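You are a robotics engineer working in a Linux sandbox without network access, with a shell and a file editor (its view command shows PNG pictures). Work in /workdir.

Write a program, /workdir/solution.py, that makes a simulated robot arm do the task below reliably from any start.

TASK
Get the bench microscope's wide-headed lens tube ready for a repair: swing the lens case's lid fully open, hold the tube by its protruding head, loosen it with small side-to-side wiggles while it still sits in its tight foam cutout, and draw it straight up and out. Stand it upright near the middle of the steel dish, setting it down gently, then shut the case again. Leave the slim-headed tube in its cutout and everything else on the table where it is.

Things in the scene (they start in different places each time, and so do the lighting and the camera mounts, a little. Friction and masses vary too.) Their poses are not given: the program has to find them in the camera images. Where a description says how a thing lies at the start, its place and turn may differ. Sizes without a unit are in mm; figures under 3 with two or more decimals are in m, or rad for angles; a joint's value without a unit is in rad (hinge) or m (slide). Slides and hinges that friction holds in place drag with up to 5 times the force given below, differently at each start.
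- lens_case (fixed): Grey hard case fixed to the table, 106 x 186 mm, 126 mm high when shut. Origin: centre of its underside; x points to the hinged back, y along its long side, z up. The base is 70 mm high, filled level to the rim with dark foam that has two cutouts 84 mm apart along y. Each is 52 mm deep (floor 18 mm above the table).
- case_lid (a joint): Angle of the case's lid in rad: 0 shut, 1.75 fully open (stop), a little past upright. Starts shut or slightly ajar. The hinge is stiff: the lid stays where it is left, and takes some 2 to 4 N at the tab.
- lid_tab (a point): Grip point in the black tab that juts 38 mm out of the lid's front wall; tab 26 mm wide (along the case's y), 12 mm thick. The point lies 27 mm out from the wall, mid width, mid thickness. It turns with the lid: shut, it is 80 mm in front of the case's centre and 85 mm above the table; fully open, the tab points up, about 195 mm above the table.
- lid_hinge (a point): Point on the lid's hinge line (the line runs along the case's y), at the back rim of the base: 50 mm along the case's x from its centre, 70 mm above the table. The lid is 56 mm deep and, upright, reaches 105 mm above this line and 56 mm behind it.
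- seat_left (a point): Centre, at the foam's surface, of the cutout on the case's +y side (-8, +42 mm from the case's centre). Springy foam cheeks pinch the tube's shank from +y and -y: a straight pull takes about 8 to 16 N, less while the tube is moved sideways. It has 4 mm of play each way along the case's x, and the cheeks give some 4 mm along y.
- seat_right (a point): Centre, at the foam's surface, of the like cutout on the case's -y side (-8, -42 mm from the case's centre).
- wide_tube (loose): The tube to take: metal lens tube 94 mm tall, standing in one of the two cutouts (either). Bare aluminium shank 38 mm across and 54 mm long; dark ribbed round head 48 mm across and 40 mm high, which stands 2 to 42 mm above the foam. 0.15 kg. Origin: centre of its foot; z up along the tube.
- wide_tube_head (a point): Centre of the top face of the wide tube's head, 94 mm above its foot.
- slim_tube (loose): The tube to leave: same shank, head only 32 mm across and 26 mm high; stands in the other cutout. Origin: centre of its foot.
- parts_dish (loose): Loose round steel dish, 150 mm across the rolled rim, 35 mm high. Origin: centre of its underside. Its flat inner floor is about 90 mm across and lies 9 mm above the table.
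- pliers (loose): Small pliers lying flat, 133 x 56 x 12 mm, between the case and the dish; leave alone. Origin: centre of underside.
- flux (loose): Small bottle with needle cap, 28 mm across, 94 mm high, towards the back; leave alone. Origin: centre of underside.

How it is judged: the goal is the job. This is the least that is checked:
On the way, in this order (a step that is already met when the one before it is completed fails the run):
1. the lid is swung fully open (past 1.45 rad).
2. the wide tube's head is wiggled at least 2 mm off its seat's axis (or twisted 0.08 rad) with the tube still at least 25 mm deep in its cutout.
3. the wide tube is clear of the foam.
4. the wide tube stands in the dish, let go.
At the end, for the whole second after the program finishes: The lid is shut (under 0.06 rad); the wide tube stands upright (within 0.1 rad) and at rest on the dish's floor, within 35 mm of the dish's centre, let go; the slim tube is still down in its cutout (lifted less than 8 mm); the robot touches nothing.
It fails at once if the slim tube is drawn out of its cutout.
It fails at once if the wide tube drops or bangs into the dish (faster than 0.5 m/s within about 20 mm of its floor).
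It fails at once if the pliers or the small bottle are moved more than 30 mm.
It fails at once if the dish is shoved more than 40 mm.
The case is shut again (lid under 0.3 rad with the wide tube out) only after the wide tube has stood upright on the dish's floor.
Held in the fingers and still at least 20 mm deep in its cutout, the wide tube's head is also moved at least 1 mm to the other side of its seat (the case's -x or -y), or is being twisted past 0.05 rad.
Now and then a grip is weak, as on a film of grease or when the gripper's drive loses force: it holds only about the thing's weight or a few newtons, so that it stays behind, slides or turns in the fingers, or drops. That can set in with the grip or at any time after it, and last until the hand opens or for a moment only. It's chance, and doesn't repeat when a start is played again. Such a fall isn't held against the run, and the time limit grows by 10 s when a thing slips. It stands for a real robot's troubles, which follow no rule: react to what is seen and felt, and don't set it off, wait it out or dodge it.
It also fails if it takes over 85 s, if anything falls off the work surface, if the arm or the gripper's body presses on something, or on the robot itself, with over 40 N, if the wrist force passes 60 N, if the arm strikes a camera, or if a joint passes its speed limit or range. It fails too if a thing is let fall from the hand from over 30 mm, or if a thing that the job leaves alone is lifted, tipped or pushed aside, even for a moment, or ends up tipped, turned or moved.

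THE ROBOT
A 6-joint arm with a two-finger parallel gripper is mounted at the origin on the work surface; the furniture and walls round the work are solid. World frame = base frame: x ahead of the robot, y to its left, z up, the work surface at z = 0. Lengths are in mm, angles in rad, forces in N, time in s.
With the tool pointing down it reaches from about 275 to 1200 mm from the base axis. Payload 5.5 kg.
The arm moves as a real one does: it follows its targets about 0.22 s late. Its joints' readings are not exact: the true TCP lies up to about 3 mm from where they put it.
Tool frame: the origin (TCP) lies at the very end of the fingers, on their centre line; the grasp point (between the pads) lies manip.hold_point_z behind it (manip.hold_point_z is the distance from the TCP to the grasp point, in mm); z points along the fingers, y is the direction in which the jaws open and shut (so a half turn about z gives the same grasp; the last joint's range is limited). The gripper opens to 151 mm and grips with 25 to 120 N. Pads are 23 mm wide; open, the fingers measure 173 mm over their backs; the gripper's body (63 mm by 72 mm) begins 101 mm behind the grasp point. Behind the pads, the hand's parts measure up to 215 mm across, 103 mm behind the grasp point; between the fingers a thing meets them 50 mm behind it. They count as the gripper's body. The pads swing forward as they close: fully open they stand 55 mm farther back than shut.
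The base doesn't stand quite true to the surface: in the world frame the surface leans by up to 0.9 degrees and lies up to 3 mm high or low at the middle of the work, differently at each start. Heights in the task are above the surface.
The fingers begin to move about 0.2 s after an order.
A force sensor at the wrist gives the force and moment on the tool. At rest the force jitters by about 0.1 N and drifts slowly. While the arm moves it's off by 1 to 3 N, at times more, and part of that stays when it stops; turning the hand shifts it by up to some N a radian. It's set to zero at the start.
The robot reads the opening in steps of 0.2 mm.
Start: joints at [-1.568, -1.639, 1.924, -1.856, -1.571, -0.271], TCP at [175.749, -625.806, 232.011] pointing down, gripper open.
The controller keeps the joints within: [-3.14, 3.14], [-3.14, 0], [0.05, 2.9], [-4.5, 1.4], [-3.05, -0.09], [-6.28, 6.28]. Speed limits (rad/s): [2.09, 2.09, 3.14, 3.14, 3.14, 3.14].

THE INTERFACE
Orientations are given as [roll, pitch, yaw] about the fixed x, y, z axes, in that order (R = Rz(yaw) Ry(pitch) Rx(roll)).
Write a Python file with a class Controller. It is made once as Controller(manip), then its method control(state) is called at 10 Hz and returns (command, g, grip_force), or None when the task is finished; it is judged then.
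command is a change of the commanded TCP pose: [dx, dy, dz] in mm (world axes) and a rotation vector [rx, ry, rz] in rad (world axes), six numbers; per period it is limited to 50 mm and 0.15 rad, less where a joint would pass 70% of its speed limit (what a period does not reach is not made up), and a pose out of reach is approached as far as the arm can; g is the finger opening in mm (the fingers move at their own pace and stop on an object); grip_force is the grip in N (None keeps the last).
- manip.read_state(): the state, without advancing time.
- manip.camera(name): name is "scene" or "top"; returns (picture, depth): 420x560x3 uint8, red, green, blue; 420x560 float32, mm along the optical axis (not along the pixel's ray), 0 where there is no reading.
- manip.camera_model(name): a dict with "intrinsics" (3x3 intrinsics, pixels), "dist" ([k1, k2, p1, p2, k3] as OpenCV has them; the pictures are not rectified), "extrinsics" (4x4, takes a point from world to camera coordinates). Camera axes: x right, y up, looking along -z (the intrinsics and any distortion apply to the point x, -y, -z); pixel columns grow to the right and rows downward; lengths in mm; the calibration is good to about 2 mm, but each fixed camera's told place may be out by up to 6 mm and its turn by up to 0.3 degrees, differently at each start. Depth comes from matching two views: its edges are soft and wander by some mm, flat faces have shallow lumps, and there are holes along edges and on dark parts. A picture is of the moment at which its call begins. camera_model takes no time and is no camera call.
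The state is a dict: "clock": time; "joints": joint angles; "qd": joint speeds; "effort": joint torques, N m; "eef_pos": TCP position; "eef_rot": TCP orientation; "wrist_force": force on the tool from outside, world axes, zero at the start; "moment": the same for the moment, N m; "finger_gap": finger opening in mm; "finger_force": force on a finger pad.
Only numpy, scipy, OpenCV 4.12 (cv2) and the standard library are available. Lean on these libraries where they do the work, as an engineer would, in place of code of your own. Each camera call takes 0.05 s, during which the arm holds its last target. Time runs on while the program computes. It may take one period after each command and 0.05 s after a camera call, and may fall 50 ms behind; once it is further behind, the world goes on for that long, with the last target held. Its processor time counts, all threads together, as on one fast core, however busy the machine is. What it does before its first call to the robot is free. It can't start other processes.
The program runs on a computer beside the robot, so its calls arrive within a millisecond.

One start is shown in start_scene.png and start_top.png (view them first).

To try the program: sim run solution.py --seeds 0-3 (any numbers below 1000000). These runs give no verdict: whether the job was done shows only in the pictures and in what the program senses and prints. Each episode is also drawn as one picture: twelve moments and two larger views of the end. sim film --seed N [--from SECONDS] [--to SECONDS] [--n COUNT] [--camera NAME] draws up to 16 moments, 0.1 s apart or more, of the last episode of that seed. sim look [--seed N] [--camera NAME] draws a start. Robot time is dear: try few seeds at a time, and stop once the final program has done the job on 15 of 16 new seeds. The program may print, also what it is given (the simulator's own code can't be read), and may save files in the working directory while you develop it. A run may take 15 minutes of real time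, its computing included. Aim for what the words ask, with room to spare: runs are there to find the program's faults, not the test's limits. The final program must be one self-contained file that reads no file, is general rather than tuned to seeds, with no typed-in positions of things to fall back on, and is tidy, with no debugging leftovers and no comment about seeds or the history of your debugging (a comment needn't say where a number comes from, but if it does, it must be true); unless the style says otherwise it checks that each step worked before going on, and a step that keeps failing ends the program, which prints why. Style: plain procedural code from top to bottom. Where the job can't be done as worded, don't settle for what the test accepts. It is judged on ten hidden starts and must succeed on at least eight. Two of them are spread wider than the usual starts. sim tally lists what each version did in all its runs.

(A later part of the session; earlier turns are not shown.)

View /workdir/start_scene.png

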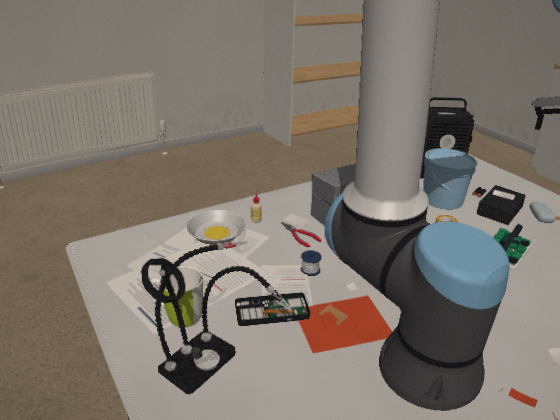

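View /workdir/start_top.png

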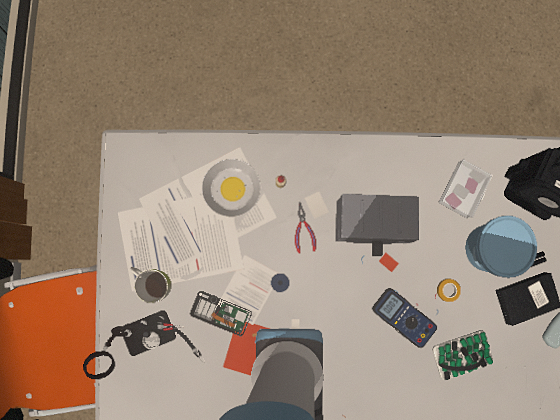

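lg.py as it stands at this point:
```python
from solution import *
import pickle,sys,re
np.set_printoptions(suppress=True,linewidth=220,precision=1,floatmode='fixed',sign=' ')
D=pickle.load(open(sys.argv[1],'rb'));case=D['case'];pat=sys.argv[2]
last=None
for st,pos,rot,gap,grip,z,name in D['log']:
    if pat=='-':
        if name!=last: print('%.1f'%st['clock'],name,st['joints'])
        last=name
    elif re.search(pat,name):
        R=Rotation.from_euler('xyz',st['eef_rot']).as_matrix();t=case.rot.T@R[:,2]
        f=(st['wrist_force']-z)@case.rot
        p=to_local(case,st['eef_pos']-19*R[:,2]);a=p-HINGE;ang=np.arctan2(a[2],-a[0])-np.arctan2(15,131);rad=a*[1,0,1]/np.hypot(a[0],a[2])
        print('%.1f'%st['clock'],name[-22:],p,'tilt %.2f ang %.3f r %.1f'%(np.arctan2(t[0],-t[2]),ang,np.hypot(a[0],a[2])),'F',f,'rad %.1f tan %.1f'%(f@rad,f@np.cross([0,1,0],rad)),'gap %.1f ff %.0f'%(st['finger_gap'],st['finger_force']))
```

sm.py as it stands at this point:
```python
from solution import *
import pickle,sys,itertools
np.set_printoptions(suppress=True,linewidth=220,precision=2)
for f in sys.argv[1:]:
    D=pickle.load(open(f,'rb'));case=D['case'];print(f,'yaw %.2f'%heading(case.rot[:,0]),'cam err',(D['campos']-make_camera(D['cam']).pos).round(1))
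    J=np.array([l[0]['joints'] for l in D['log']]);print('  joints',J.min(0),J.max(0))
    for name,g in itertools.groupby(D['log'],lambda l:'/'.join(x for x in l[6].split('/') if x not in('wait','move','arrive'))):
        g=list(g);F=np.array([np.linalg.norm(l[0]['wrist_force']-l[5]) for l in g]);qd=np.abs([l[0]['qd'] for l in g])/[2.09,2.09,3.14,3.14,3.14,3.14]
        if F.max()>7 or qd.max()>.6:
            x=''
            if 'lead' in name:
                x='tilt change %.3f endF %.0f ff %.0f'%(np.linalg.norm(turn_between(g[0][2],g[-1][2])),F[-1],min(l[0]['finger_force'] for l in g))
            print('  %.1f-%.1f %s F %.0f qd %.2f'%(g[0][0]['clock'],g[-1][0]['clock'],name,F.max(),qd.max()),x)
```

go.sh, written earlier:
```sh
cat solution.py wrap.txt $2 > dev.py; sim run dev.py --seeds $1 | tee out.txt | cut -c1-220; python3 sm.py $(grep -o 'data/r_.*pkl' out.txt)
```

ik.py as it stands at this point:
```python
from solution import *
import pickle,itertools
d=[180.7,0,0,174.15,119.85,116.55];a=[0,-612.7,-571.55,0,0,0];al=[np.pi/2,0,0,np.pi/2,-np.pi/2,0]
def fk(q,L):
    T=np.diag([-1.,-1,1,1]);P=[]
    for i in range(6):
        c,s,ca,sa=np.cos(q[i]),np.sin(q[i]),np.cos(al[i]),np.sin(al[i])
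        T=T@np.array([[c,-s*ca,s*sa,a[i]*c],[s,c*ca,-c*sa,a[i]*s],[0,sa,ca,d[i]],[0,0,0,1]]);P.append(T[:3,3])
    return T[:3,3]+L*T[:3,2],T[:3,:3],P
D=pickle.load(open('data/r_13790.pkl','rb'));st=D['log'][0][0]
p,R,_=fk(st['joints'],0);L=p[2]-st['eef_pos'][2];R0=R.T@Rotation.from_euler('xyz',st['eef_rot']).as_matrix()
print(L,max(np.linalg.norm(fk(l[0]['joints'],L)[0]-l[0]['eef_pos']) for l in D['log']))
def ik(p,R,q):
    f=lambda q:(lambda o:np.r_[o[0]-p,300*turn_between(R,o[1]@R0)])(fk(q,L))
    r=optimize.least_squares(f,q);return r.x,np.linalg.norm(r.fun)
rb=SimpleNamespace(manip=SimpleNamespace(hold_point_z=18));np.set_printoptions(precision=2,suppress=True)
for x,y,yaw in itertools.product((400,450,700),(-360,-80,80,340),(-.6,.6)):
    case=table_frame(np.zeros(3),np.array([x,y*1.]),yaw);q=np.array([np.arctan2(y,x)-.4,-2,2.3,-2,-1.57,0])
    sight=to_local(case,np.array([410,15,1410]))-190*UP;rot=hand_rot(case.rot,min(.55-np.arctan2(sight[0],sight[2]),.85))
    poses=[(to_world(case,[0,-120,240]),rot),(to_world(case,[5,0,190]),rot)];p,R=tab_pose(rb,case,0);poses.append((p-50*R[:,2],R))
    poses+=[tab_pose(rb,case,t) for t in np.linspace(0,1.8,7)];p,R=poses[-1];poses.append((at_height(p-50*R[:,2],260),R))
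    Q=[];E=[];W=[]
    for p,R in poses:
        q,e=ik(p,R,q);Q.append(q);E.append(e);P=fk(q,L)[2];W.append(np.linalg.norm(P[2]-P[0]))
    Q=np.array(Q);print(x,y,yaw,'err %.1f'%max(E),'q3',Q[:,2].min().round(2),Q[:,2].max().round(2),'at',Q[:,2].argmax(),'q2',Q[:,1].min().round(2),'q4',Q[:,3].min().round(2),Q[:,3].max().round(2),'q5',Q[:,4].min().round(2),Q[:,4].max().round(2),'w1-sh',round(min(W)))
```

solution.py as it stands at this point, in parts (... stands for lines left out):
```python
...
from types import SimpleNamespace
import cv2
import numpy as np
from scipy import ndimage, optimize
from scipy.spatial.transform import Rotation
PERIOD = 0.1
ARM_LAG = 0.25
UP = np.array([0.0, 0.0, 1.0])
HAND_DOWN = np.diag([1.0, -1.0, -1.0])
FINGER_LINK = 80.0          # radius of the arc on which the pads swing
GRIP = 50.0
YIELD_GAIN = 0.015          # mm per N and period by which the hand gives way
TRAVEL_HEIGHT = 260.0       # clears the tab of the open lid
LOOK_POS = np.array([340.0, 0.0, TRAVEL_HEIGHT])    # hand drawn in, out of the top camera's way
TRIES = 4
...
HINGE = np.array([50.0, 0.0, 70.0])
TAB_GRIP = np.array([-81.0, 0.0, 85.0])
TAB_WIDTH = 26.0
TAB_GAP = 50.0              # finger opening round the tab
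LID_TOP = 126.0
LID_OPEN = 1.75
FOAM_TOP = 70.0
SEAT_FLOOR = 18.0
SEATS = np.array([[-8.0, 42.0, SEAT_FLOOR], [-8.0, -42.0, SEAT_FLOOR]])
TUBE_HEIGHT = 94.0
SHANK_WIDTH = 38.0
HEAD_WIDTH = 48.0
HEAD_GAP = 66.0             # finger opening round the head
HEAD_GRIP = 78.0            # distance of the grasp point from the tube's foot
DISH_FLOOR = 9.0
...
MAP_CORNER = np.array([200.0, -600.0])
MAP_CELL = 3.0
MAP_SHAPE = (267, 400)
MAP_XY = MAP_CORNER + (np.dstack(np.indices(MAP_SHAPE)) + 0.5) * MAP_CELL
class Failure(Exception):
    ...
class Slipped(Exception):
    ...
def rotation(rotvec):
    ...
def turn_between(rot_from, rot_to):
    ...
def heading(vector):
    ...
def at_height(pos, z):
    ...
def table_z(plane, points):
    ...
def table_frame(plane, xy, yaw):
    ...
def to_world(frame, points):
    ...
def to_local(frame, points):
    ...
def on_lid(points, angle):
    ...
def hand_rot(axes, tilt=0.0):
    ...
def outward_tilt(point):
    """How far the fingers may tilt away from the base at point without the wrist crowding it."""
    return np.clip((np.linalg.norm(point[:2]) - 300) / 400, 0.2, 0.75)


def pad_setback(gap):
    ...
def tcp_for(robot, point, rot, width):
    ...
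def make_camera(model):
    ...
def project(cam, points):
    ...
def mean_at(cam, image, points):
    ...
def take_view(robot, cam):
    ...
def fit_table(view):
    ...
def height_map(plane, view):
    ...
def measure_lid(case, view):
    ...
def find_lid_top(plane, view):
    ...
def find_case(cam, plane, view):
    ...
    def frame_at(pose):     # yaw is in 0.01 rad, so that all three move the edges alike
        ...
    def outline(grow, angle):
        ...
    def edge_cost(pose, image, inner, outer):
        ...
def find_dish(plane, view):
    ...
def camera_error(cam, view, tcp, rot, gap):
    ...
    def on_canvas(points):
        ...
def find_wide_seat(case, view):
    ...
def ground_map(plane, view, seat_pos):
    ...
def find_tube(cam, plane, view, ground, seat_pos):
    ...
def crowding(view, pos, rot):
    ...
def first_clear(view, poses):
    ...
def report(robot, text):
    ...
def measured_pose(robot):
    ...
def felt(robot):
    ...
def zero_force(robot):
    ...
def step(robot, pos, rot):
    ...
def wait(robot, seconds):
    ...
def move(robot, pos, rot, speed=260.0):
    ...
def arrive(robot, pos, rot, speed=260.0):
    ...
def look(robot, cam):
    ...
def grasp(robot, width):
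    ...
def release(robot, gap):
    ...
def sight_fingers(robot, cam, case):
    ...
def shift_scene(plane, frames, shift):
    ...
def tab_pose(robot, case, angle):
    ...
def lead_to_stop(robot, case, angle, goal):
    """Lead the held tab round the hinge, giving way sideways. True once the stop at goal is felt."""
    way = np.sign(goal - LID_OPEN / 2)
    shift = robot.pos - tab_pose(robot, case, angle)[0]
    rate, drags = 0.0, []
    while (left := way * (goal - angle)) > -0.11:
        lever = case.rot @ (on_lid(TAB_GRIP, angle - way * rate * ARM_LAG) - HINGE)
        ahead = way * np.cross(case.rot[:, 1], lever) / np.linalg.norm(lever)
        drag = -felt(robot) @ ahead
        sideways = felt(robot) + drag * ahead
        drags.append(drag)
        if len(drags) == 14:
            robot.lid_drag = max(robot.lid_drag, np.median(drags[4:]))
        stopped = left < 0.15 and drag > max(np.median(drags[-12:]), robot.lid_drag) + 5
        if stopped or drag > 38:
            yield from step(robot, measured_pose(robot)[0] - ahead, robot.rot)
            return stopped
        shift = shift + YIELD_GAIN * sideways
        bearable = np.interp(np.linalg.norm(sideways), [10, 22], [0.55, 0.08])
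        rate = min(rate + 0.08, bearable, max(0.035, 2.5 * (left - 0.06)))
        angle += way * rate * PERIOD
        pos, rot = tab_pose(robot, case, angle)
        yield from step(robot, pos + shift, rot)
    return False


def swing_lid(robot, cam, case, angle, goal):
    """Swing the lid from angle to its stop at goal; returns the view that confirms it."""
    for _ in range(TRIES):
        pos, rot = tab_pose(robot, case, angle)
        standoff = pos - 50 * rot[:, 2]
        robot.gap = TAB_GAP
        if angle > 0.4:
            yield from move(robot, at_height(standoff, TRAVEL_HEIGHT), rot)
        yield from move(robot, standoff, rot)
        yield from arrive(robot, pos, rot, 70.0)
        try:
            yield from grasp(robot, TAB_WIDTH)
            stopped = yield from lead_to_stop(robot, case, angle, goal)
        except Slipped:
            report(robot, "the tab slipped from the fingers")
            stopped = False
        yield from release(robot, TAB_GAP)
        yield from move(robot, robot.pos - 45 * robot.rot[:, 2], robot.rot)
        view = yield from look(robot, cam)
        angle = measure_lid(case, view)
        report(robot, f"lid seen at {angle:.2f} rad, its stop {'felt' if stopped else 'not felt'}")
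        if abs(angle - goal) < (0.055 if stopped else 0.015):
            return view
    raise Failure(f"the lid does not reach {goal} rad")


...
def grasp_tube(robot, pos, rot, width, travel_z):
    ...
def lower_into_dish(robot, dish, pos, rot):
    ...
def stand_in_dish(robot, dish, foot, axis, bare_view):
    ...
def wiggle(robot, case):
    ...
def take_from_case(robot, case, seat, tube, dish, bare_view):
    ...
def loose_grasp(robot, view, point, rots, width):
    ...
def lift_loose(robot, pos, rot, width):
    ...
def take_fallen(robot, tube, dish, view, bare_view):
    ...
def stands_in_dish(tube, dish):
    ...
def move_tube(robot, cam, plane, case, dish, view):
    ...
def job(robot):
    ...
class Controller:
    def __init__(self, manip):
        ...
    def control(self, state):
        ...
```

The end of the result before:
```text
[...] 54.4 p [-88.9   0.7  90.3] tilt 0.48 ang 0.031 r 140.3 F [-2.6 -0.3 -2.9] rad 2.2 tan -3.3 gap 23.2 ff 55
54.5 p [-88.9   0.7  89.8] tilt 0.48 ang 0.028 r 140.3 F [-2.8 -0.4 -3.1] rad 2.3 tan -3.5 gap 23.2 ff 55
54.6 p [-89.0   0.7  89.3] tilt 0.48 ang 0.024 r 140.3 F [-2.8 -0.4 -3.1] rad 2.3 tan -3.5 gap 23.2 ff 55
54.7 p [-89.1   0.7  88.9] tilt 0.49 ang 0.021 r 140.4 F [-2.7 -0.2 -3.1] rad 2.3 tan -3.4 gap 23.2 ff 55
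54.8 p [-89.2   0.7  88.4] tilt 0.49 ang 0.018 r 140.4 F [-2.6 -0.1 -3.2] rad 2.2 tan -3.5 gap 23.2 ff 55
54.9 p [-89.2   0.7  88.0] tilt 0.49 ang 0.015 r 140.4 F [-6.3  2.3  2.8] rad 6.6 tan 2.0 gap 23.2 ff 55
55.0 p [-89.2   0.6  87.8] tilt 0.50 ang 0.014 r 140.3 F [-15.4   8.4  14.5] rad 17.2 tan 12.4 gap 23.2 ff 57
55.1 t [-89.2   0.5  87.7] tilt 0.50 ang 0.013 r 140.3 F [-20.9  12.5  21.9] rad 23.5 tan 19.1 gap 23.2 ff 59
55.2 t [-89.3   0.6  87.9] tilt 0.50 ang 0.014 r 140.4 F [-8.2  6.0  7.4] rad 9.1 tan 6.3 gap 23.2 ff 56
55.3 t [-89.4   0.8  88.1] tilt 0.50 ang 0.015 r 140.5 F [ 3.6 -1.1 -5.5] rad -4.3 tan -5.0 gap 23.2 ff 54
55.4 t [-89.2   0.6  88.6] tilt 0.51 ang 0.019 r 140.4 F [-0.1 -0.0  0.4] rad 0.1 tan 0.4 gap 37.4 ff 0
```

```bash
cd /workdir; python3 - <<'E'
s=open('solution.py').read()
s=s.replace('''        stopped = left < 0.15 and drag > max(np.median(drags[-12:]), robot.lid_drag) + 5
''','''        # Until this swing has shown the hinge's drag, go by what earlier swings showed.
        usual = np.median(drags[-9:]) if len(drags) >= 14 else robot.lid_drag + 2
        stopped = left < 0.15 and drag > usual + 3 + 15 * rate
''')
s=s.replace('''returns the view that confirms it."""
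    for _ in range(TRIES):''','''returns the view that confirms it."""
    tolerance = 0.015
    for _ in range(TRIES):''')
s=s.replace('''        if abs(angle - goal) < (0.055 if stopped else 0.015):
''','''        if stopped:     # each time the stop is felt, less is asked of the camera
            tolerance += 0.03
        if abs(angle - goal) < tolerance:
''')
s=s.replace("max(0.035, 2.5 * (left - 0.06))","max(0.032, 2.5 * (left - 0.055))")
open('solution.py','w').write(s)
E
awk 'length>112' solution.py; bash go.sh 100-103 | grep -v '^  [0-9].*F 1\?[0-9] '
```

```text
seed 100: ran (66.34 s, 0.24 s of it while the program computed)
  peaks (forces smoothed over 0.04 s; joint_speed as a share of its limit): {'wrist_N': 24.86, 'joint_speed': 0.58}
  printed:
      4.3 s  case at [508. 123.  -1.], lid at 0.02 rad, dish at [ 424. -111.    1.]
     16.8 s  lid seen at 1.75 rad, its stop felt
     25.0 s  tube wiggled from -3.7 to 3.4 mm
     26.2 s  the tube slipped from the fingers
     29.3 s  tube seen with its foot at [508. 165.  17.] and its axis along [0.01 0.   1.  ]
     37.4 s  tube wiggled from -3.8 to 3.1 mm
     39.6 s  tube drawn out
     46.7 s  dish's floor felt -0.7 mm from where it was seen
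     49.3 s  tube seen standing 3 mm from the dish's middle
     64.9 s  lid seen at 0.00 rad, its stop felt
     64.9 s  done
    data/r_13696.pkl
seed 101: ran (56.51 s, 0.26 s of it while the program computed)
  peaks (forces smoothed over 0.04 s; joint_speed as a share of its limit): {'wrist_N': 28.29, 'joint_speed': 0.69}
  printed:
      3.8 s  case at [609. -76.   1.], lid at 0.01 rad, dish at [556. 300.  -1.]
     16.5 s  lid seen at 1.75 rad, its stop felt
     24.8 s  tube wiggled from -2.8 to 3.8 mm
     27.0 s  tube drawn out
     34.4 s  dish's floor felt -0.2 mm from where it was seen
     37.7 s  tube seen standing 2 mm from the dish's middle
     55.1 s  lid seen at 0.00 rad, its stop felt
     55.1 s  done
    data/r_13722.pkl
seed 102: ran (57.82 s, 0.27 s of it while the program computed)
  peaks (forces smoothed over 0.04 s; joint_speed as a share of its limit): {'wrist_N': 29.84, 'joint_speed': 0.61}
  printed:
      4.7 s  case at [508. 208.   2.], lid at 0.00 rad, dish at [637. -88.  -2.]
     19.1 s  lid seen at 1.75 rad, its stop felt
     27.2 s  tube wiggled from -3.1 to 3.6 mm
     29.4 s  tube drawn out
     36.3 s  dish's floor felt 1.0 mm from where it was seen
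     39.3 s  tube seen standing 2 mm from the dish's middle
     56.4 s  lid seen at 0.00 rad, its stop felt
     56.4 s  done
    data/r_13844.pkl
seed 103: ran (54.52 s, 0.27 s of it while the program computed)
  peaks (forces smoothed over 0.04 s; joint_speed as a share of its limit): {'wrist_N': 21.1, 'joint_speed': 0.64}
  printed:
      3.8 s  case at [ 537. -122.   -1.], lid at 0.06 rad, dish at [552. 196.   1.]
     16.2 s  lid seen at 1.75 rad, its stop felt
     24.2 s  tube wiggled from -3.1 to 3.5 mm
     26.4 s  tube drawn out
     33.9 s  dish's floor felt -1.7 mm from where it was seen
     36.9 s  tube seen standing 3 mm from the dish's middle
     53.1 s  lid seen at 0.00 rad, its stop felt
     53.1 s  done
    data/r_13628.pkl
seed 100 drawn, picture: /workdir/pics/film_28_100.png
seed 101 drawn, picture: /workdir/pics/film_28_101.png
seed 102 drawn, picture: /workdir/pics/film_28_102.png
seed 103 drawn, picture: /workdir/pics/film_28_103.png
4 run
data/r_13696.pkl yaw -0.27 cam err [ 3.9 10.2 -7.4]
  joints [-1.57 -2.33  1.14 -2.57 -1.71 -0.54] [ 0.06 -0.78  2.67 -0.52 -1.48  0.31]
  61.7-62.0 swing_lid/release F 27 qd 0.01 
data/r_13722.pkl yaw 0.06 cam err [3.5 1.2 0.2]
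  joints [-1.57 -2.41  0.87 -2.7  -1.82 -0.96] [ 0.22 -0.73  2.77 -0.57 -1.03  0.16]
  7.6-13.0 swing_lid/lead_to_stop F 29 qd 0.20 tilt change 1.666 endF 26 ff 51
  13.1-13.4 swing_lid/release F 27 qd 0.01 
  51.9-52.2 swing_lid/release F 30 qd 0.01 
data/r_13844.pkl yaw -0.12 cam err [-2.9 -2.3 -6.3]
  joints [-1.57 -2.37  1.09 -2.76 -1.74 -0.54] [ 0.26 -0.79  2.71 -0.55 -1.47  0.34]
  53.1-53.4 swing_lid/release F 29 qd 0.02 
data/r_13628.pkl yaw 0.23 cam err [ 2.9 -9.8  3.4]
  joints [-1.57 -2.36  1.08 -2.24 -1.98 -1.43] [ 0.03 -0.78  2.66 -0.57 -1.03 -0.12]
  49.9-50.2 swing_lid/release F 23 qd 0.02
```

```bash
cd /workdir; python3 lg.py data/r_13696.pkl 'take_from_case/(wiggle|move)' | sed 's/tilt.*F/F/; s/rad.*gap/gap/' | sed -n '1~3p' | head -19; python3 sm.py data/r_13844.pkl; python3 - <<'E'
import pickle,glob,numpy as np
for f in glob.glob('data/r_*.pkl'):
    L=pickle.load(open(f,'rb'))['log'];l=max(L,key=lambda l:l[0]['joints'][2]);m=max(L,key=lambda l:np.max(abs(l[0]['qd'])/[2.09,2.09,3.14,3.14,3.14,3.14]))
    print(f,round(l[0]['clock'],1),l[6],l[0]['joints'].round(2),l[0]['eef_pos'].round(),'|',m[6],m[0]['qd'].round(1))
E
```

View /workdir/pics/film_28_101.png

```text
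21.1 /take_from_case/wiggle [-8.0 41.9 93.8] F [ 0.5 -0.8  0.7] gap 46.3 ff 51
21.4 /take_from_case/wiggle [-8.1 43.7 93.9] F [ 1.5 -5.6 -1.6] gap 46.3 ff 51
21.7 /take_from_case/wiggle [-8.2 44.7 94.0] F [ 2.6 -9.9 -4.1] gap 46.3 ff 52
22.0 /take_from_case/wiggle [-8.4 40.7 94.2] F [  5.0   1.1 -10.9] gap 46.3 ff 53
22.3 /take_from_case/wiggle [-8.5 38.1 94.5] F [  4.2   6.0 -12.0] gap 46.1 ff 54
22.6 /take_from_case/wiggle [-8.6 41.7 94.9] F [-0.1 -0.6 -4.1] gap 46.1 ff 54
22.9 /take_from_case/wiggle [-8.4 45.2 95.5] F [-0.3 -8.7 -0.6] gap 47.0 ff 23
23.2 /take_from_case/wiggle [-8.4 42.6 95.9] F [-0.2 -1.9 -2.7] gap 47.0 ff 23
23.5 /take_from_case/wiggle [-8.3 38.4 96.5] F [-0.3  5.5 -2.4] gap 47.0 ff 23
23.8 /take_from_case/wiggle [-8.4 40.1 96.9] F [ 0.0  2.4 -2.3] gap 47.0 ff 22
24.1 /take_from_case/wiggle [-8.4 44.7 97.1] F [ 0.2 -6.1 -2.0] gap 47.0 ff 22
24.4 /take_from_case/wiggle [-8.4 44.1 97.5] F [ 0.2 -4.7 -2.5] gap 47.0 ff 23
24.7 /take_from_case/wiggle [-8.3 39.4 98.0] F [ 0.0  4.0 -2.3] gap 47.0 ff 24
25.0 _from_case/wiggle/wait [-8.4 38.8 98.4] F [-0.1  4.8 -2.5] gap 47.0 ff 24
25.3 be/take_from_case/move [-8.4 41.4 98.6] F [ 0.1  0.1 -2.8] gap 47.0 ff 24
25.6 be/take_from_case/move [ -8.4  41.7 101.6] F [ 0.1 -0.4 -2.5] gap 47.0 ff 24
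25.9 be/take_from_case/move [ -8.4  41.7 112.9] F [ 0.1 -0.6 -2.6] gap 46.7 ff 24
33.5 /take_from_case/wiggle [-8.0 41.8 93.2] F [ 1.2 -0.9 -2.1] gap 46.3 ff 54
33.8 /take_from_case/wiggle [-8.0 43.8 93.2] F [ 0.9 -4.6 -1.8] gap 46.3 ff 54
data/r_13844.pkl yaw -0.12 cam err [-2.9 -2.3 -6.3]
  joints [-1.57 -2.37  1.09 -2.76 -1.74 -0.54] [ 0.26 -0.79  2.71 -0.55 -1.47  0.34]
  7.0-8.4 swing_lid/grasp F 10 qd 0.00 
  8.5-15.3 swing_lid/lead_to_stop F 30 qd 0.24 tilt change 1.732 endF 12 ff 52
  15.4-15.7 swing_lid/release F 13 qd 0.01 
  16.3-19.0 swing_lid/look F 2 qd 0.61 
  22.2-23.2 move_tube/take_from_case/grasp_tube/grasp F 7 qd 0.00 
  23.3-27.3 move_tube/take_from_case/wiggle F 16 qd 0.02 
  27.4-30.0 move_tube/take_from_case F 13 qd 0.23 
  30.1-36.2 move_tube/take_from_case/stand_in_dish/lower_into_dish F 9 qd 0.21 
  39.3-42.8 swing_lid F 2 qd 0.61 
  42.9-44.2 swing_lid/grasp F 10 qd 0.00 
  44.3-53.0 swing_lid/lead_to_stop F 18 qd 0.21 tilt change 1.796 endF 18 ff 54
  53.1-53.4 swing_lid/release F 29 qd 0.02 
data/r_13964.pkl 57.9 swing_lid/release/wait [ 0.31 -1.94  2.64 -2.66 -1.78  0.48] [428. 230.  73.] | swing_lid/look/arrive/move [-1.3 -0.1 -0.2  1.   0.3 -1.6]
data/r_13944.pkl 57.4 swing_lid/release/wait [ 0.02 -2.14  2.65 -2.4  -1.6   0.1 ] [402. 171.  75.] | swing_lid/move [ 0.3  1.2 -1.   0.9  0.1  0.4]
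data/r_13840.pkl 55.1 swing_lid/move [ 0.41 -1.62  2.65 -3.24 -1.99  0.52] [522. 243.  80.] | swing_lid/look/arrive/move [-1.3 -0.3 -0.3  1.5  0.6 -1.5]
data/r_13588.pkl 77.8 swing_lid/release/wait [-1.03 -2.21  2.71 -2.37 -1.22 -0.82] [ 450. -148.   72.] | swing_lid/look/arrive/move [-0.1 -1.4  1.1 -0.9  0.2 -0.4]
data/r_13790.pkl 64.1 swing_lid/release/wait [-1.44 -2.06  2.58 -2.07 -1.15 -1.61] [ 375. -277.   74.] | swing_lid/look/arrive/move [ 1.4 -0.  -0.1  0.1 -0.6  1.5]
data/r_13722.pkl 52.3 swing_lid/move [-0.9  -2.06  2.77 -2.68 -1.07 -0.86] [530. -80.  74.] | swing_lid/move [ 0.3  1.4 -1.3  1.  -0.2  0.4]
data/r_13618.pkl 51.6 swing_lid/release/wait [ 0.38 -1.72  2.62 -2.99 -1.94  0.58] [501. 234.  76.] | swing_lid/move [ 0.3  1.4 -1.2  0.9  0.2  0.5]
data/r_13770.pkl 55.3 swing_lid/release/wait [-1.16 -2.18  2.71 -2.29 -1.09 -1.17] [ 459. -158.   70.] | swing_lid/move [ 0.2  1.4 -1.1  0.9 -0.3  0.4]
data/r_13844.pkl 53.3 swing_lid/release/wait [ 0.23 -1.99  2.71 -2.76 -1.73  0.32] [430. 217.  70.] | swing_lid/move [ 0.4  1.3 -1.   0.9  0.1  0.4]
data/r_13578.pkl 8.3 swing_lid/lead_to_stop [ 0.06 -2.03  2.65 -2.55 -1.69  0.3 ] [436. 154.  69.] | swing_lid/look/arrive/move [-0.3 -1.2  0.9 -0.8 -0.1 -0.5]
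data/r_13742.pkl 47.0 swing_lid/release/wait [-1.06 -2.13  2.62 -2.16 -1.17 -1.31] [ 450. -127.   74.] | swing_lid/look/arrive/move [-0.3 -1.3  1.  -0.8  0.4 -0.3]
data/r_13719.pkl 62.5 swing_lid/move [-0.13 -2.11  2.74 -2.67 -1.43 -0.26] [460. 171.  73.] | swing_lid/look/arrive/move [-0.5 -1.4  1.1 -1.   0.  -0.4]
data/r_13696.pkl 61.9 swing_lid/release/wait [ 0.04 -2.05  2.67 -2.56 -1.7   0.29] [435. 143.  70.] | swing_lid/move [ 0.2  1.2 -1.   0.9  0.1  0.4]
data/r_13782.pkl 73.0 swing_lid/release/wait [-1.43 -2.16  2.68 -2.23 -1.09 -1.25] [ 401. -267.   70.] | swing_lid/look/arrive/move [ 1.4  0.2 -0.2  0.2 -0.7  1.1]
data/r_13628.pkl 50.1 swing_lid/release/wait [-1.14 -2.13  2.66 -2.2  -1.09 -1.34] [ 460. -140.   69.] | swing_lid/look/arrive/move [-0.3 -1.3  1.  -0.9  0.4 -0.3]
```

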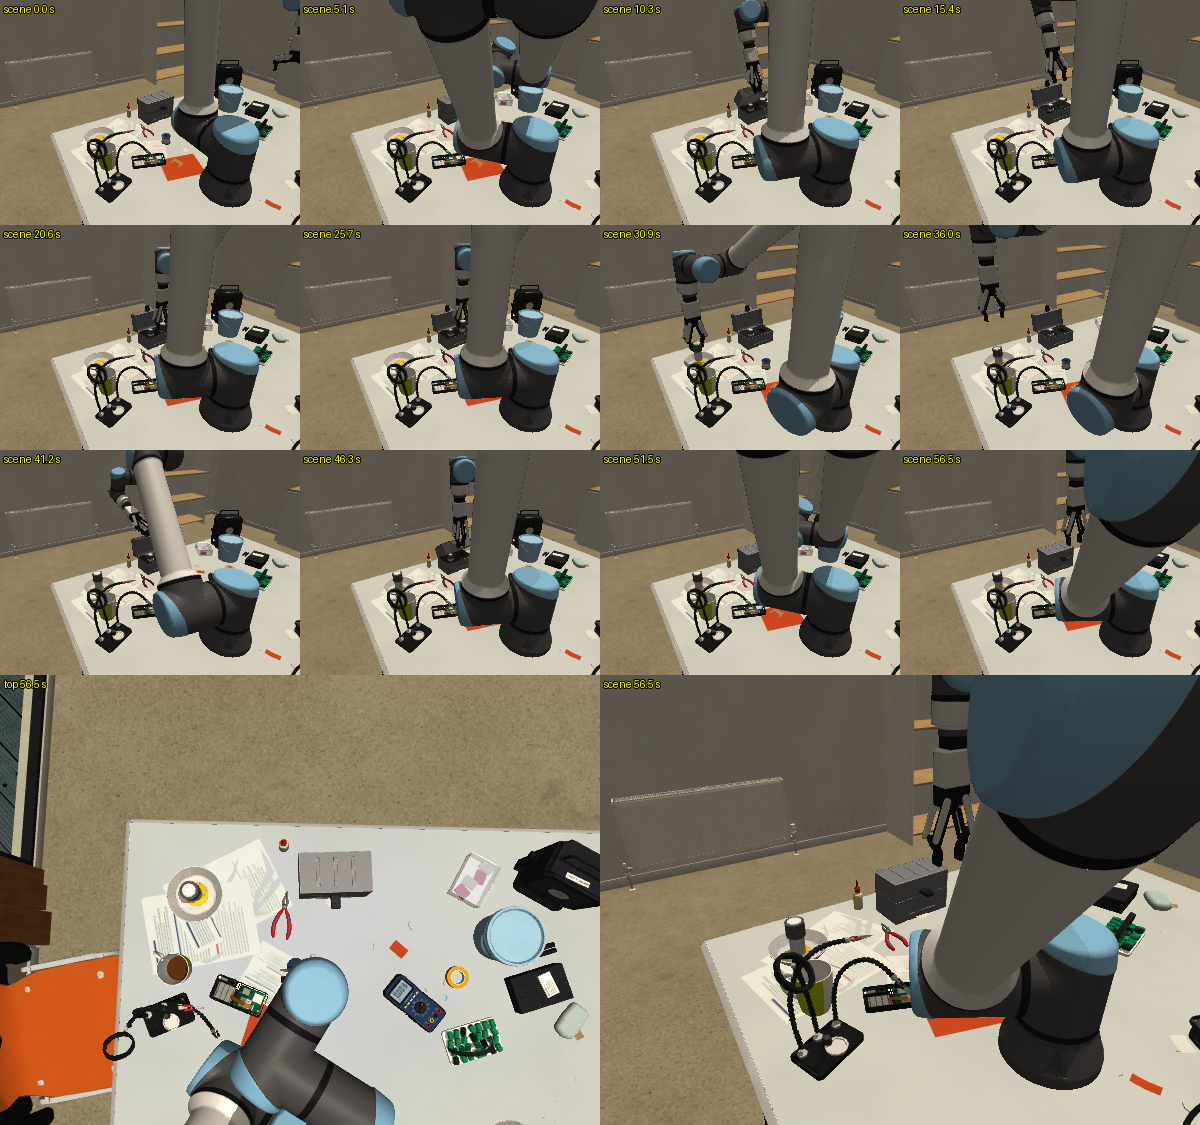

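```bash
cd /workdir; python3 - <<'E'
s=open('solution.py').read()
s=s.replace("np.clip((np.linalg.norm(point[:2]) - 300) / 400, 0.2, 0.75)","np.clip((np.linalg.norm(point[:2]) - 300) / 500, 0.22, 0.7)")
s=s.replace("> -0.11:","> -0.13:").replace("stopped = left < 0.15","stopped = left < 0.18")
s=s.replace("    rate, drags = 0.0, []\n","    creep_zone = 0.075 if way > 0 else 0.04     # the stop may come this much early\n    rate, drags = 0.0, []\n")
s=s.replace("2.5 * (left - 0.055)","2.5 * (left - creep_zone)")
open('solution.py','w').write(s)
t=open('ik.py').read()
t=t.replace("(400,450,700),(-360,-80,80,340),(-.6,.6)","(420,520,600,660),(-340,-80,80,320),(-.5,0,.5)").replace("min(.55-np.arctan2(sight[0],sight[2]),.85)","np.clip(.5-np.arctan2(sight[0],sight[2]),.45,.85)").replace("(to_world(case,[0,-120,240]),rot),(to_world(case,[5,0,190]),rot)","(to_world(case,[10,0,190]),rot)")
open('ik.py','w').write(t)
E
python3 ik.py | awk '$5>0.1 || $8>2.68 || $7<0.6 || $12<-2.6'; sed -n '/^# -* moving/,$p' solution.py
```

```text
282.45778997667804 1.1507245093298404
420 -80 -0.5 err 0.0 q3 1.29 2.69 at 2 q2 -2.51 q4 -2.23 -0.46 q5 -1.62 -1.46 w1-sh 268
420 80 0 err 0.0 q3 1.27 2.69 at 2 q2 -2.52 q4 -2.13 -0.45 q5 -1.68 -1.36 w1-sh 265
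600 -340 -0.5 err 0.0 q3 0.27 2.66 at 1 q2 -1.92 q4 -3.05 -0.24 q5 -1.72 -1.26 w1-sh 287
600 320 0.5 err 0.0 q3 0.33 2.66 at 2 q2 -1.95 q4 -3.0 -0.26 q5 -1.72 -1.27 w1-sh 287
660 -340 -0.5 err 21.3 q3 -0.0 2.64 at 1 q2 -1.76 q4 -3.27 -0.19 q5 -1.69 -1.3 w1-sh 295
660 -340 0 err 0.0 q3 0.27 2.52 at 1 q2 -1.74 q4 -2.81 -0.33 q5 -1.97 -0.92 w1-sh 365
660 -80 -0.5 err 0.0 q3 0.57 2.61 at 2 q2 -1.86 q4 -3.05 -0.35 q5 -1.69 -1.51 w1-sh 313
660 -80 0 err 0.0 q3 0.44 2.65 at 2 q2 -2.0 q4 -2.86 -0.29 q5 -1.79 -1.19 w1-sh 289
660 80 0 err 0.0 q3 0.44 2.65 at 2 q2 -1.96 q4 -3.0 -0.28 q5 -1.65 -1.42 w1-sh 288
660 80 0.5 err 0.0 q3 0.59 2.6 at 2 q2 -1.96 q4 -2.67 -0.38 q5 -1.93 -1.0 w1-sh 318
660 320 0 err 0.0 q3 0.28 2.55 at 1 q2 -1.64 q4 -3.27 -0.3 q5 -1.83 -1.45 w1-sh 348
660 320 0.5 err 13.6 q3 -0.0 2.66 at 1 q2 -1.8 q4 -3.22 -0.18 q5 -1.73 -1.21 w1-sh 287
# ---------------------------------------------------------------- moving

def report(robot, text):
    print(f"{robot.state['clock']:5.1f} s  {text}")


def measured_pose(robot):
    return robot.state["eef_pos"], Rotation.from_euler("xyz", robot.state["eef_rot"]).as_matrix()


def felt(robot):
    return robot.state["wrist_force"] - robot.force_zero


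def zero_force(robot):
    robot.force_zero = robot.state["wrist_force"].copy()


def step(robot, pos, rot):
    """Command this TCP pose for one period, and check that what is held is still there."""
    change = np.r_[pos - robot.pos, turn_between(robot.rot, rot)]
    robot.pos, robot.rot = pos, rot
    yield change, robot.gap, robot.grip
    if robot.held_width and not -6 < robot.state["finger_gap"] - robot.held_width < 3:
        raise Slipped


def wait(robot, seconds):
    for _ in range(round(seconds / PERIOD)):
        yield from step(robot, robot.pos, robot.rot)


def move(robot, pos, rot, speed=260.0):
    """A smooth straight move at this mean speed, given up if the hand runs into something."""
    start_pos, start_rot = robot.pos, robot.rot
    turn = turn_between(start_rot, rot)
    distance = np.linalg.norm(pos - start_pos)
    seconds = max(distance / speed, np.sqrt(distance / 250), np.linalg.norm(turn) / 0.8, PERIOD)
    count = int(np.ceil(seconds / PERIOD))
    for share in (1 - np.cos(np.pi * np.arange(1, count + 1) / count)) / 2:
        if np.linalg.norm(felt(robot)) > 40:
            yield from step(robot, *measured_pose(robot))
            raise Failure("the hand ran into something")
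        yield from step(robot, start_pos + share * (pos - start_pos), rotation(share * turn) @ start_rot)


def arrive(robot, pos, rot, speed=260.0):
    """Move through free space, come to rest, and make up what the joints' limits held back."""
    for _ in range(TRIES):
        yield from move(robot, pos, rot, speed)
        yield from wait(robot, 0.3)
        for _ in range(10):
            if np.abs(robot.state["qd"]).max() < 0.012:
                break
            yield from wait(robot, PERIOD)
        now_pos, now_rot = measured_pose(robot)
        if np.linalg.norm(now_pos - pos) < 1.5 and np.linalg.norm(turn_between(now_rot, rot)) < 0.01:
            zero_force(robot)
            return
        robot.pos, robot.rot = now_pos, now_rot
    raise Failure(f"the arm does not reach {pos.round()}")


def look(robot, cam):
    """Draw the hand up and in, and take a view of the whole work."""
    yield from move(robot, at_height(robot.pos, max(robot.pos[2], TRAVEL_HEIGHT - 15)), robot.rot)
    yield from arrive(robot, LOOK_POS, HAND_DOWN)
    return take_view(robot, cam)


def grasp(robot, width):
    """Close lightly, let the hand centre itself on the thing, then squeeze."""
    robot.gap, robot.grip = width + 6, 25.0
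    yield from wait(robot, 0.2)
    robot.gap = 0.0
    yield from wait(robot, 0.3)
    for grip in (25.0, GRIP):
        robot.grip = grip
        for count in range(12):
            force = felt(robot)
            if count >= 3 and np.linalg.norm(force) < 4:
                break
            yield from step(robot, robot.pos + 1.3 * YIELD_GAIN * force, robot.rot)
    robot.held_width = width


def release(robot, gap):
    robot.held_width, robot.gap = None, gap
    for _ in range(15):
        yield from wait(robot, PERIOD)
        if robot.state["finger_gap"] > gap - 2:
            return
    raise Failure("the fingers do not open")


# ---------------------------------------------------------------- the camera's error

def sight_fingers(robot, cam, case):
    """Show the fingertips to the camera, against the plain lid, and return the camera's error."""
    sight = to_local(case, cam.pos) - 190 * UP
    rot = hand_rot(case.rot, np.clip(0.5 - np.arctan2(sight[0], sight[2]), 0.45, 0.85))
    halfway = rotation((heading(robot.pos) + heading(case.pos)) / 2 * UP)
    robot.gap = 60.0
    yield from move(robot, halfway @ [560, 0, TRAVEL_HEIGHT + 20], halfway @ HAND_DOWN)
    for spot in ([10, 0, 190], [10, 25, 210], [10, -25, 230]):
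        yield from arrive(robot, to_world(case, spot), rot)
        error = camera_error(cam, take_view(robot, cam), *measured_pose(robot), robot.state["finger_gap"])
        if error is not None:
            return error
    raise Failure("the camera does not find the fingertips")


def shift_scene(plane, frames, shift):
    """Move the table and the frames along with a correction of the camera's place."""
    plane[2] += shift[2] - plane[:2] @ shift[:2]
    for frame in frames:
        frame.pos = frame.pos + shift


# ---------------------------------------------------------------- the lid

def tab_pose(robot, case, angle):
    """The TCP pose that holds the tab at this lid angle; the hand turns with the lid."""
    rot = hand_rot(case.rot, outward_tilt(to_world(case, TAB_GRIP)) - angle)
    return tcp_for(robot, to_world(case, on_lid(TAB_GRIP, angle)), rot, TAB_WIDTH), rot


def lead_to_stop(robot, case, angle, goal):
    """Lead the held tab round the hinge, giving way sideways. True once the stop at goal is felt."""
    way = np.sign(goal - LID_OPEN / 2)
    shift = robot.pos - tab_pose(robot, case, angle)[0]
    creep_zone = 0.075 if way > 0 else 0.04     # the stop may come this much early
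    rate, drags = 0.0, []
    while (left := way * (goal - angle)) > -0.13:
        lever = case.rot @ (on_lid(TAB_GRIP, angle - way * rate * ARM_LAG) - HINGE)
        ahead = way * np.cross(case.rot[:, 1], lever) / np.linalg.norm(lever)
        drag = -felt(robot) @ ahead
        sideways = felt(robot) + drag * ahead
        drags.append(drag)
        if len(drags) == 14:
            robot.lid_drag = max(robot.lid_drag, np.median(drags[4:]))
        # Until this swing has shown the hinge's drag, go by what earlier swings showed.
        usual = np.median(drags[-9:]) if len(drags) >= 14 else robot.lid_drag + 2
        stopped = left < 0.18 and drag > usual + 3 + 15 * rate
        if stopped or drag > 38:
            yield from step(robot, measured_pose(robot)[0] - ahead, robot.rot)
            return stopped
        shift = shift + YIELD_GAIN * sideways
        bearable = np.interp(np.linalg.norm(sideways), [10, 22], [0.55, 0.08])
        rate = min(rate + 0.08, bearable, max(0.032, 2.5 * (left - creep_zone)))
        angle += way * rate * PERIOD
        pos, rot = tab_pose(robot, case, angle)
        yield from step(robot, pos + shift, rot)
    return False


def swing_lid(robot, cam, case, angle, goal):
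    """Swing the lid from angle to its stop at goal; returns the view that confirms it."""
    tolerance = 0.015
    for _ in range(TRIES):
        pos, rot = tab_pose(robot, case, angle)
        standoff = pos - 50 * rot[:, 2]
        robot.gap = TAB_GAP
        if angle > 0.4:
            yield from move(robot, at_height(standoff, TRAVEL_HEIGHT), rot)
        yield from move(robot, standoff, rot)
        yield from arrive(robot, pos, rot, 70.0)
        try:
            yield from grasp(robot, TAB_WIDTH)
            stopped = yield from lead_to_stop(robot, case, angle, goal)
        except Slipped:
            report(robot, "the tab slipped from the fingers")
            stopped = False
        yield from release(robot, TAB_GAP)
        yield from move(robot, robot.pos - 45 * robot.rot[:, 2], robot.rot)
        view = yield from look(robot, cam)
        angle = measure_lid(case, view)
        report(robot, f"lid seen at {angle:.2f} rad, its stop {'felt' if stopped else 'not felt'}")
        if stopped:     # each time the stop is felt, less is asked of the camera
            tolerance += 0.03
        if abs(angle - goal) < tolerance:
            return view
    raise Failure(f"the lid does not reach {goal} rad")


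# ---------------------------------------------------------------- the tube

def grasp_tube(robot, pos, rot, width, travel_z):
    """Come in at travel_z, go down along the fingers to pos, and grasp."""
    standoff = pos - 50 * rot[:, 2]
    robot.gap = HEAD_GAP
    yield from move(robot, at_height(standoff, travel_z), rot)
    yield from move(robot, standoff, rot)
    yield from arrive(robot, pos, rot, 60.0)
    yield from grasp(robot, width)


def lower_into_dish(robot, dish, pos, rot):
    """Carry what is held over to pos and lower it slowly until the dish's floor is felt."""
    up = dish.rot[:, 2]
    yield from move(robot, at_height(pos, robot.pos[2]), rot)
    yield from arrive(robot, pos + 35 * up, rot)    # room for a tube that has slid down in the fingers
    while (left := (robot.pos - pos) @ up) > -14:
        yield from step(robot, robot.pos - (12.0 if left > 6 else 4.0) * PERIOD * up, rot)
        if felt(robot) @ up > 2.5:
            yield from step(robot, robot.pos + ((measured_pose(robot)[0] - robot.pos) @ up) * up, rot)
            yield from wait(robot, 0.2)
            if felt(robot) @ up > 1.0:
                report(robot, f"dish's floor felt {(robot.pos - pos) @ up:.1f} mm from where it was seen")
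                return
    report(robot, "dish's floor not felt, though the tube must be down on it")


def stand_in_dish(robot, dish, foot, axis, bare_view):
    """Stand the held tube in the dish's middle. Its foot and axis are given in the tool frame."""
    if axis[2] < -0.99:
        rots = [rotation(yaw * dish.rot[:, 2]) @ robot.rot for yaw in (0, 0.5, -0.5, 1.0, -1.0)]
    else:
        # A hand that holds the tube aslant reaches in from beyond the dish.
        tilt = np.arctan2(axis[0], -axis[2])
        rots = [hand_rot(dish.rot @ rotation((heading(dish.pos) + yaw) * UP), tilt)
                for yaw in (0, 0.3, -0.3, 0.6, -0.6, 0.9, -0.9)]
    floor = to_world(dish, DISH_FLOOR * UP)
    pose = first_clear(bare_view, [(floor - rot @ foot, rot) for rot in rots])
    if pose is None:
        raise Failure("the hand has no room at the dish")
    yield from lower_into_dish(robot, dish, *pose)


def wiggle(robot, case):
    """Rock the held tube between its foam cheeks, easing it up a little, until it has gone both ways."""
    side, up = case.rot[:, 1], case.rot[:, 2]
    centre = robot.pos
    for swing in (5.0, 6.0):
        start, offsets = robot.pos, []
        for share in np.linspace(0, 1, 40)[1:]:
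            sway = swing * np.sin(3 * 2 * np.pi * share)
            yield from step(robot, start + sway * side + 5 * share * up, robot.rot)
            offsets.append((measured_pose(robot)[0] - centre) @ side)
        if min(max(offsets), -min(offsets)) > 2.5:
            report(robot, f"tube wiggled from {min(offsets):.1f} to {max(offsets):.1f} mm")
            yield from wait(robot, 0.2)
            return
    raise Failure("the tube cannot be wiggled")


def take_from_case(robot, case, seat, tube, dish, bare_view):
    """Loosen the seated tube, draw it straight up, and take it round the lid's end to the dish."""
    risen = to_local(case, tube.foot)[2] - SEAT_FLOOR
    risen = risen if risen > 6 else 0.0     # less than this may be the depth camera's error
    rot, up = hand_rot(case.rot), case.rot[:, 2]
    foot = to_world(case, seat + risen * UP)
    pos = tcp_for(robot, foot + HEAD_GRIP * up, rot, HEAD_WIDTH)
    yield from grasp_tube(robot, pos, rot, HEAD_WIDTH, TRAVEL_HEIGHT - 30)
    if risen < 20:
        yield from wiggle(robot, case)
    yield from move(robot, robot.pos + (58 - risen) * up, rot, 40.0)
    yield from move(robot, pos + (120 - risen) * up, rot)
    report(robot, "tube drawn out")
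    beside = to_local(case, robot.pos)
    beside[1] = np.copysign(160, to_local(case, dish.pos)[1])
    yield from move(robot, to_world(case, beside), rot)
    yield from stand_in_dish(robot, dish, (foot - pos) @ rot, up @ rot, bare_view)


def loose_grasp(robot, view, point, rots, width):
    """A free pose with the pads on point, held back enough to keep the fingertips off the ground."""
    return first_clear(view, [(tcp_for(robot, point - back * rot[:, 2], rot, width), rot)
                              for back in (9, 13) for rot in rots])


def lift_loose(robot, pos, rot, width):
    yield from grasp_tube(robot, pos, rot, width, TRAVEL_HEIGHT)
    yield from move(robot, robot.pos + 20 * UP, rot, 40.0)
    yield from move(robot, at_height(robot.pos, TRAVEL_HEIGHT + 30), rot)


def take_fallen(robot, tube, dish, view, bare_view):
    """Take the tube from where it stands or lies and stand it in the dish.

    If it lies with its head boxed in, only lay it in the dish, where the head can be reached."""
    lying = tube.axis[2] < 0.9
    head = tube.foot + (HEAD_GRIP - 10) * tube.axis
    if lying:
        # The more the fingers tilt towards the foot, the less they must once the tube is upright.
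        axes = rotation(heading(-tube.axis) * UP)
        rots = [hand_rot(axes, share * outward_tilt(head)) for share in (1, 0.6, 0.3)]
    else:
        rots = [hand_rot(rotation(yaw * UP)) for yaw in (0, 0.5, -0.5, 1.0, -1.0, 1.5)]
    if pose := loose_grasp(robot, view, head, rots, HEAD_WIDTH):
        pos, rot = pose
        yield from lift_loose(robot, pos, rot, HEAD_WIDTH)
        if lying:
            yield from move(robot, robot.pos, HAND_DOWN)    # keeps the last joint from winding up
        yield from stand_in_dish(robot, dish, (tube.foot - pos) @ rot, tube.axis @ rot, bare_view)
        return

    shank = tube.foot + 22 * tube.axis
    axes = rotation(heading(tube.axis) * UP)
    rots = [hand_rot(axes, share * outward_tilt(shank)) for share in (0, 0.5, 1)]
    pose = loose_grasp(robot, view, shank, rots, SHANK_WIDTH) if lying else None
    if pose is None:
        raise Failure("the hand has no room to take up the fallen tube")
    pos, rot = pose
    yield from lift_loose(robot, pos, rot, SHANK_WIDTH)
    middle = tube.foot + TUBE_HEIGHT / 2 * tube.axis
    laid = to_world(dish, (DISH_FLOOR + HEAD_WIDTH / 2) * UP)
    yield from lower_into_dish(robot, dish, pos + laid - middle, rot)


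def stands_in_dish(tube, dish):
    x, y, z = to_local(dish, tube.foot)
    return tube.axis[2] > 0.9 and np.hypot(x, y) < 22 and abs(z - DISH_FLOOR) < 10


def move_tube(robot, cam, plane, case, dish, view):
    """Get the wide tube standing in the dish, taking it up anew from wherever a slip leaves it."""
    seat = find_wide_seat(case, view)
    seat_pos = to_world(case, seat)
    ground = ground_map(plane, view, seat_pos)
    bare_view = view    # shows the dish while it is empty
    tube = find_tube(cam, plane, view, ground, seat_pos)
    for _ in range(TRIES):
        try:
            if tube.seated:
                yield from take_from_case(robot, case, seat, tube, dish, bare_view)
            else:
                yield from take_fallen(robot, tube, dish, view, bare_view)
        except Slipped:
            report(robot, "the tube slipped from the fingers")
        yield from release(robot, HEAD_GAP)
        view = yield from look(robot, cam)
        tube = find_tube(cam, plane, view, ground, seat_pos)
        if stands_in_dish(tube, dish):
            off = np.linalg.norm((tube.foot - dish.pos)[:2])
            report(robot, f"tube seen standing {off:.0f} mm from the dish's middle")
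            return
        report(robot, f"tube seen with its foot at {tube.foot.round()} and its axis along {tube.axis.round(2)}")
    raise Failure("the wide tube does not come to stand in the dish")


# ---------------------------------------------------------------- the job

def job(robot):
    cam = make_camera(robot.manip.camera_model("top"))
    view = take_view(robot, cam)
    plane = fit_table(view)
    case = find_case(cam, plane, view)
    dish = find_dish(plane, view)
    angle = measure_lid(case, view)

    # The table's height is known better than the camera's; the fingertips give its level error.
    shift_scene(plane, (cam, case, dish), -table_z(plane, (case.pos + dish.pos) / 2) * UP)
    error = yield from sight_fingers(robot, cam, case)
    shift_scene(plane, (cam, case, dish), error)
    report(robot, f"case at {case.pos.round()}, lid at {angle:.2f} rad, dish at {dish.pos.round()}")

    view = yield from swing_lid(robot, cam, case, angle, LID_OPEN)
    yield from move_tube(robot, cam, plane, case, dish, view)
    yield from swing_lid(robot, cam, case, LID_OPEN, 0.0)
    report(robot, "done")


class Controller:
    def __init__(self, manip):
        self.robot = SimpleNamespace(manip=manip, state=manip.read_state(), gap=60.0, grip=25.0,
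                                     held_width=None, lid_drag=0.0)
        self.robot.pos, self.robot.rot = measured_pose(self.robot)
        zero_force(self.robot)
        self.commands = job(self.robot)

    def control(self, state):
        self.robot.state = state
        try:
            return next(self.commands, None)
        except Failure as failure:
            report(self.robot, f"giving up: {failure}")
            return None
```

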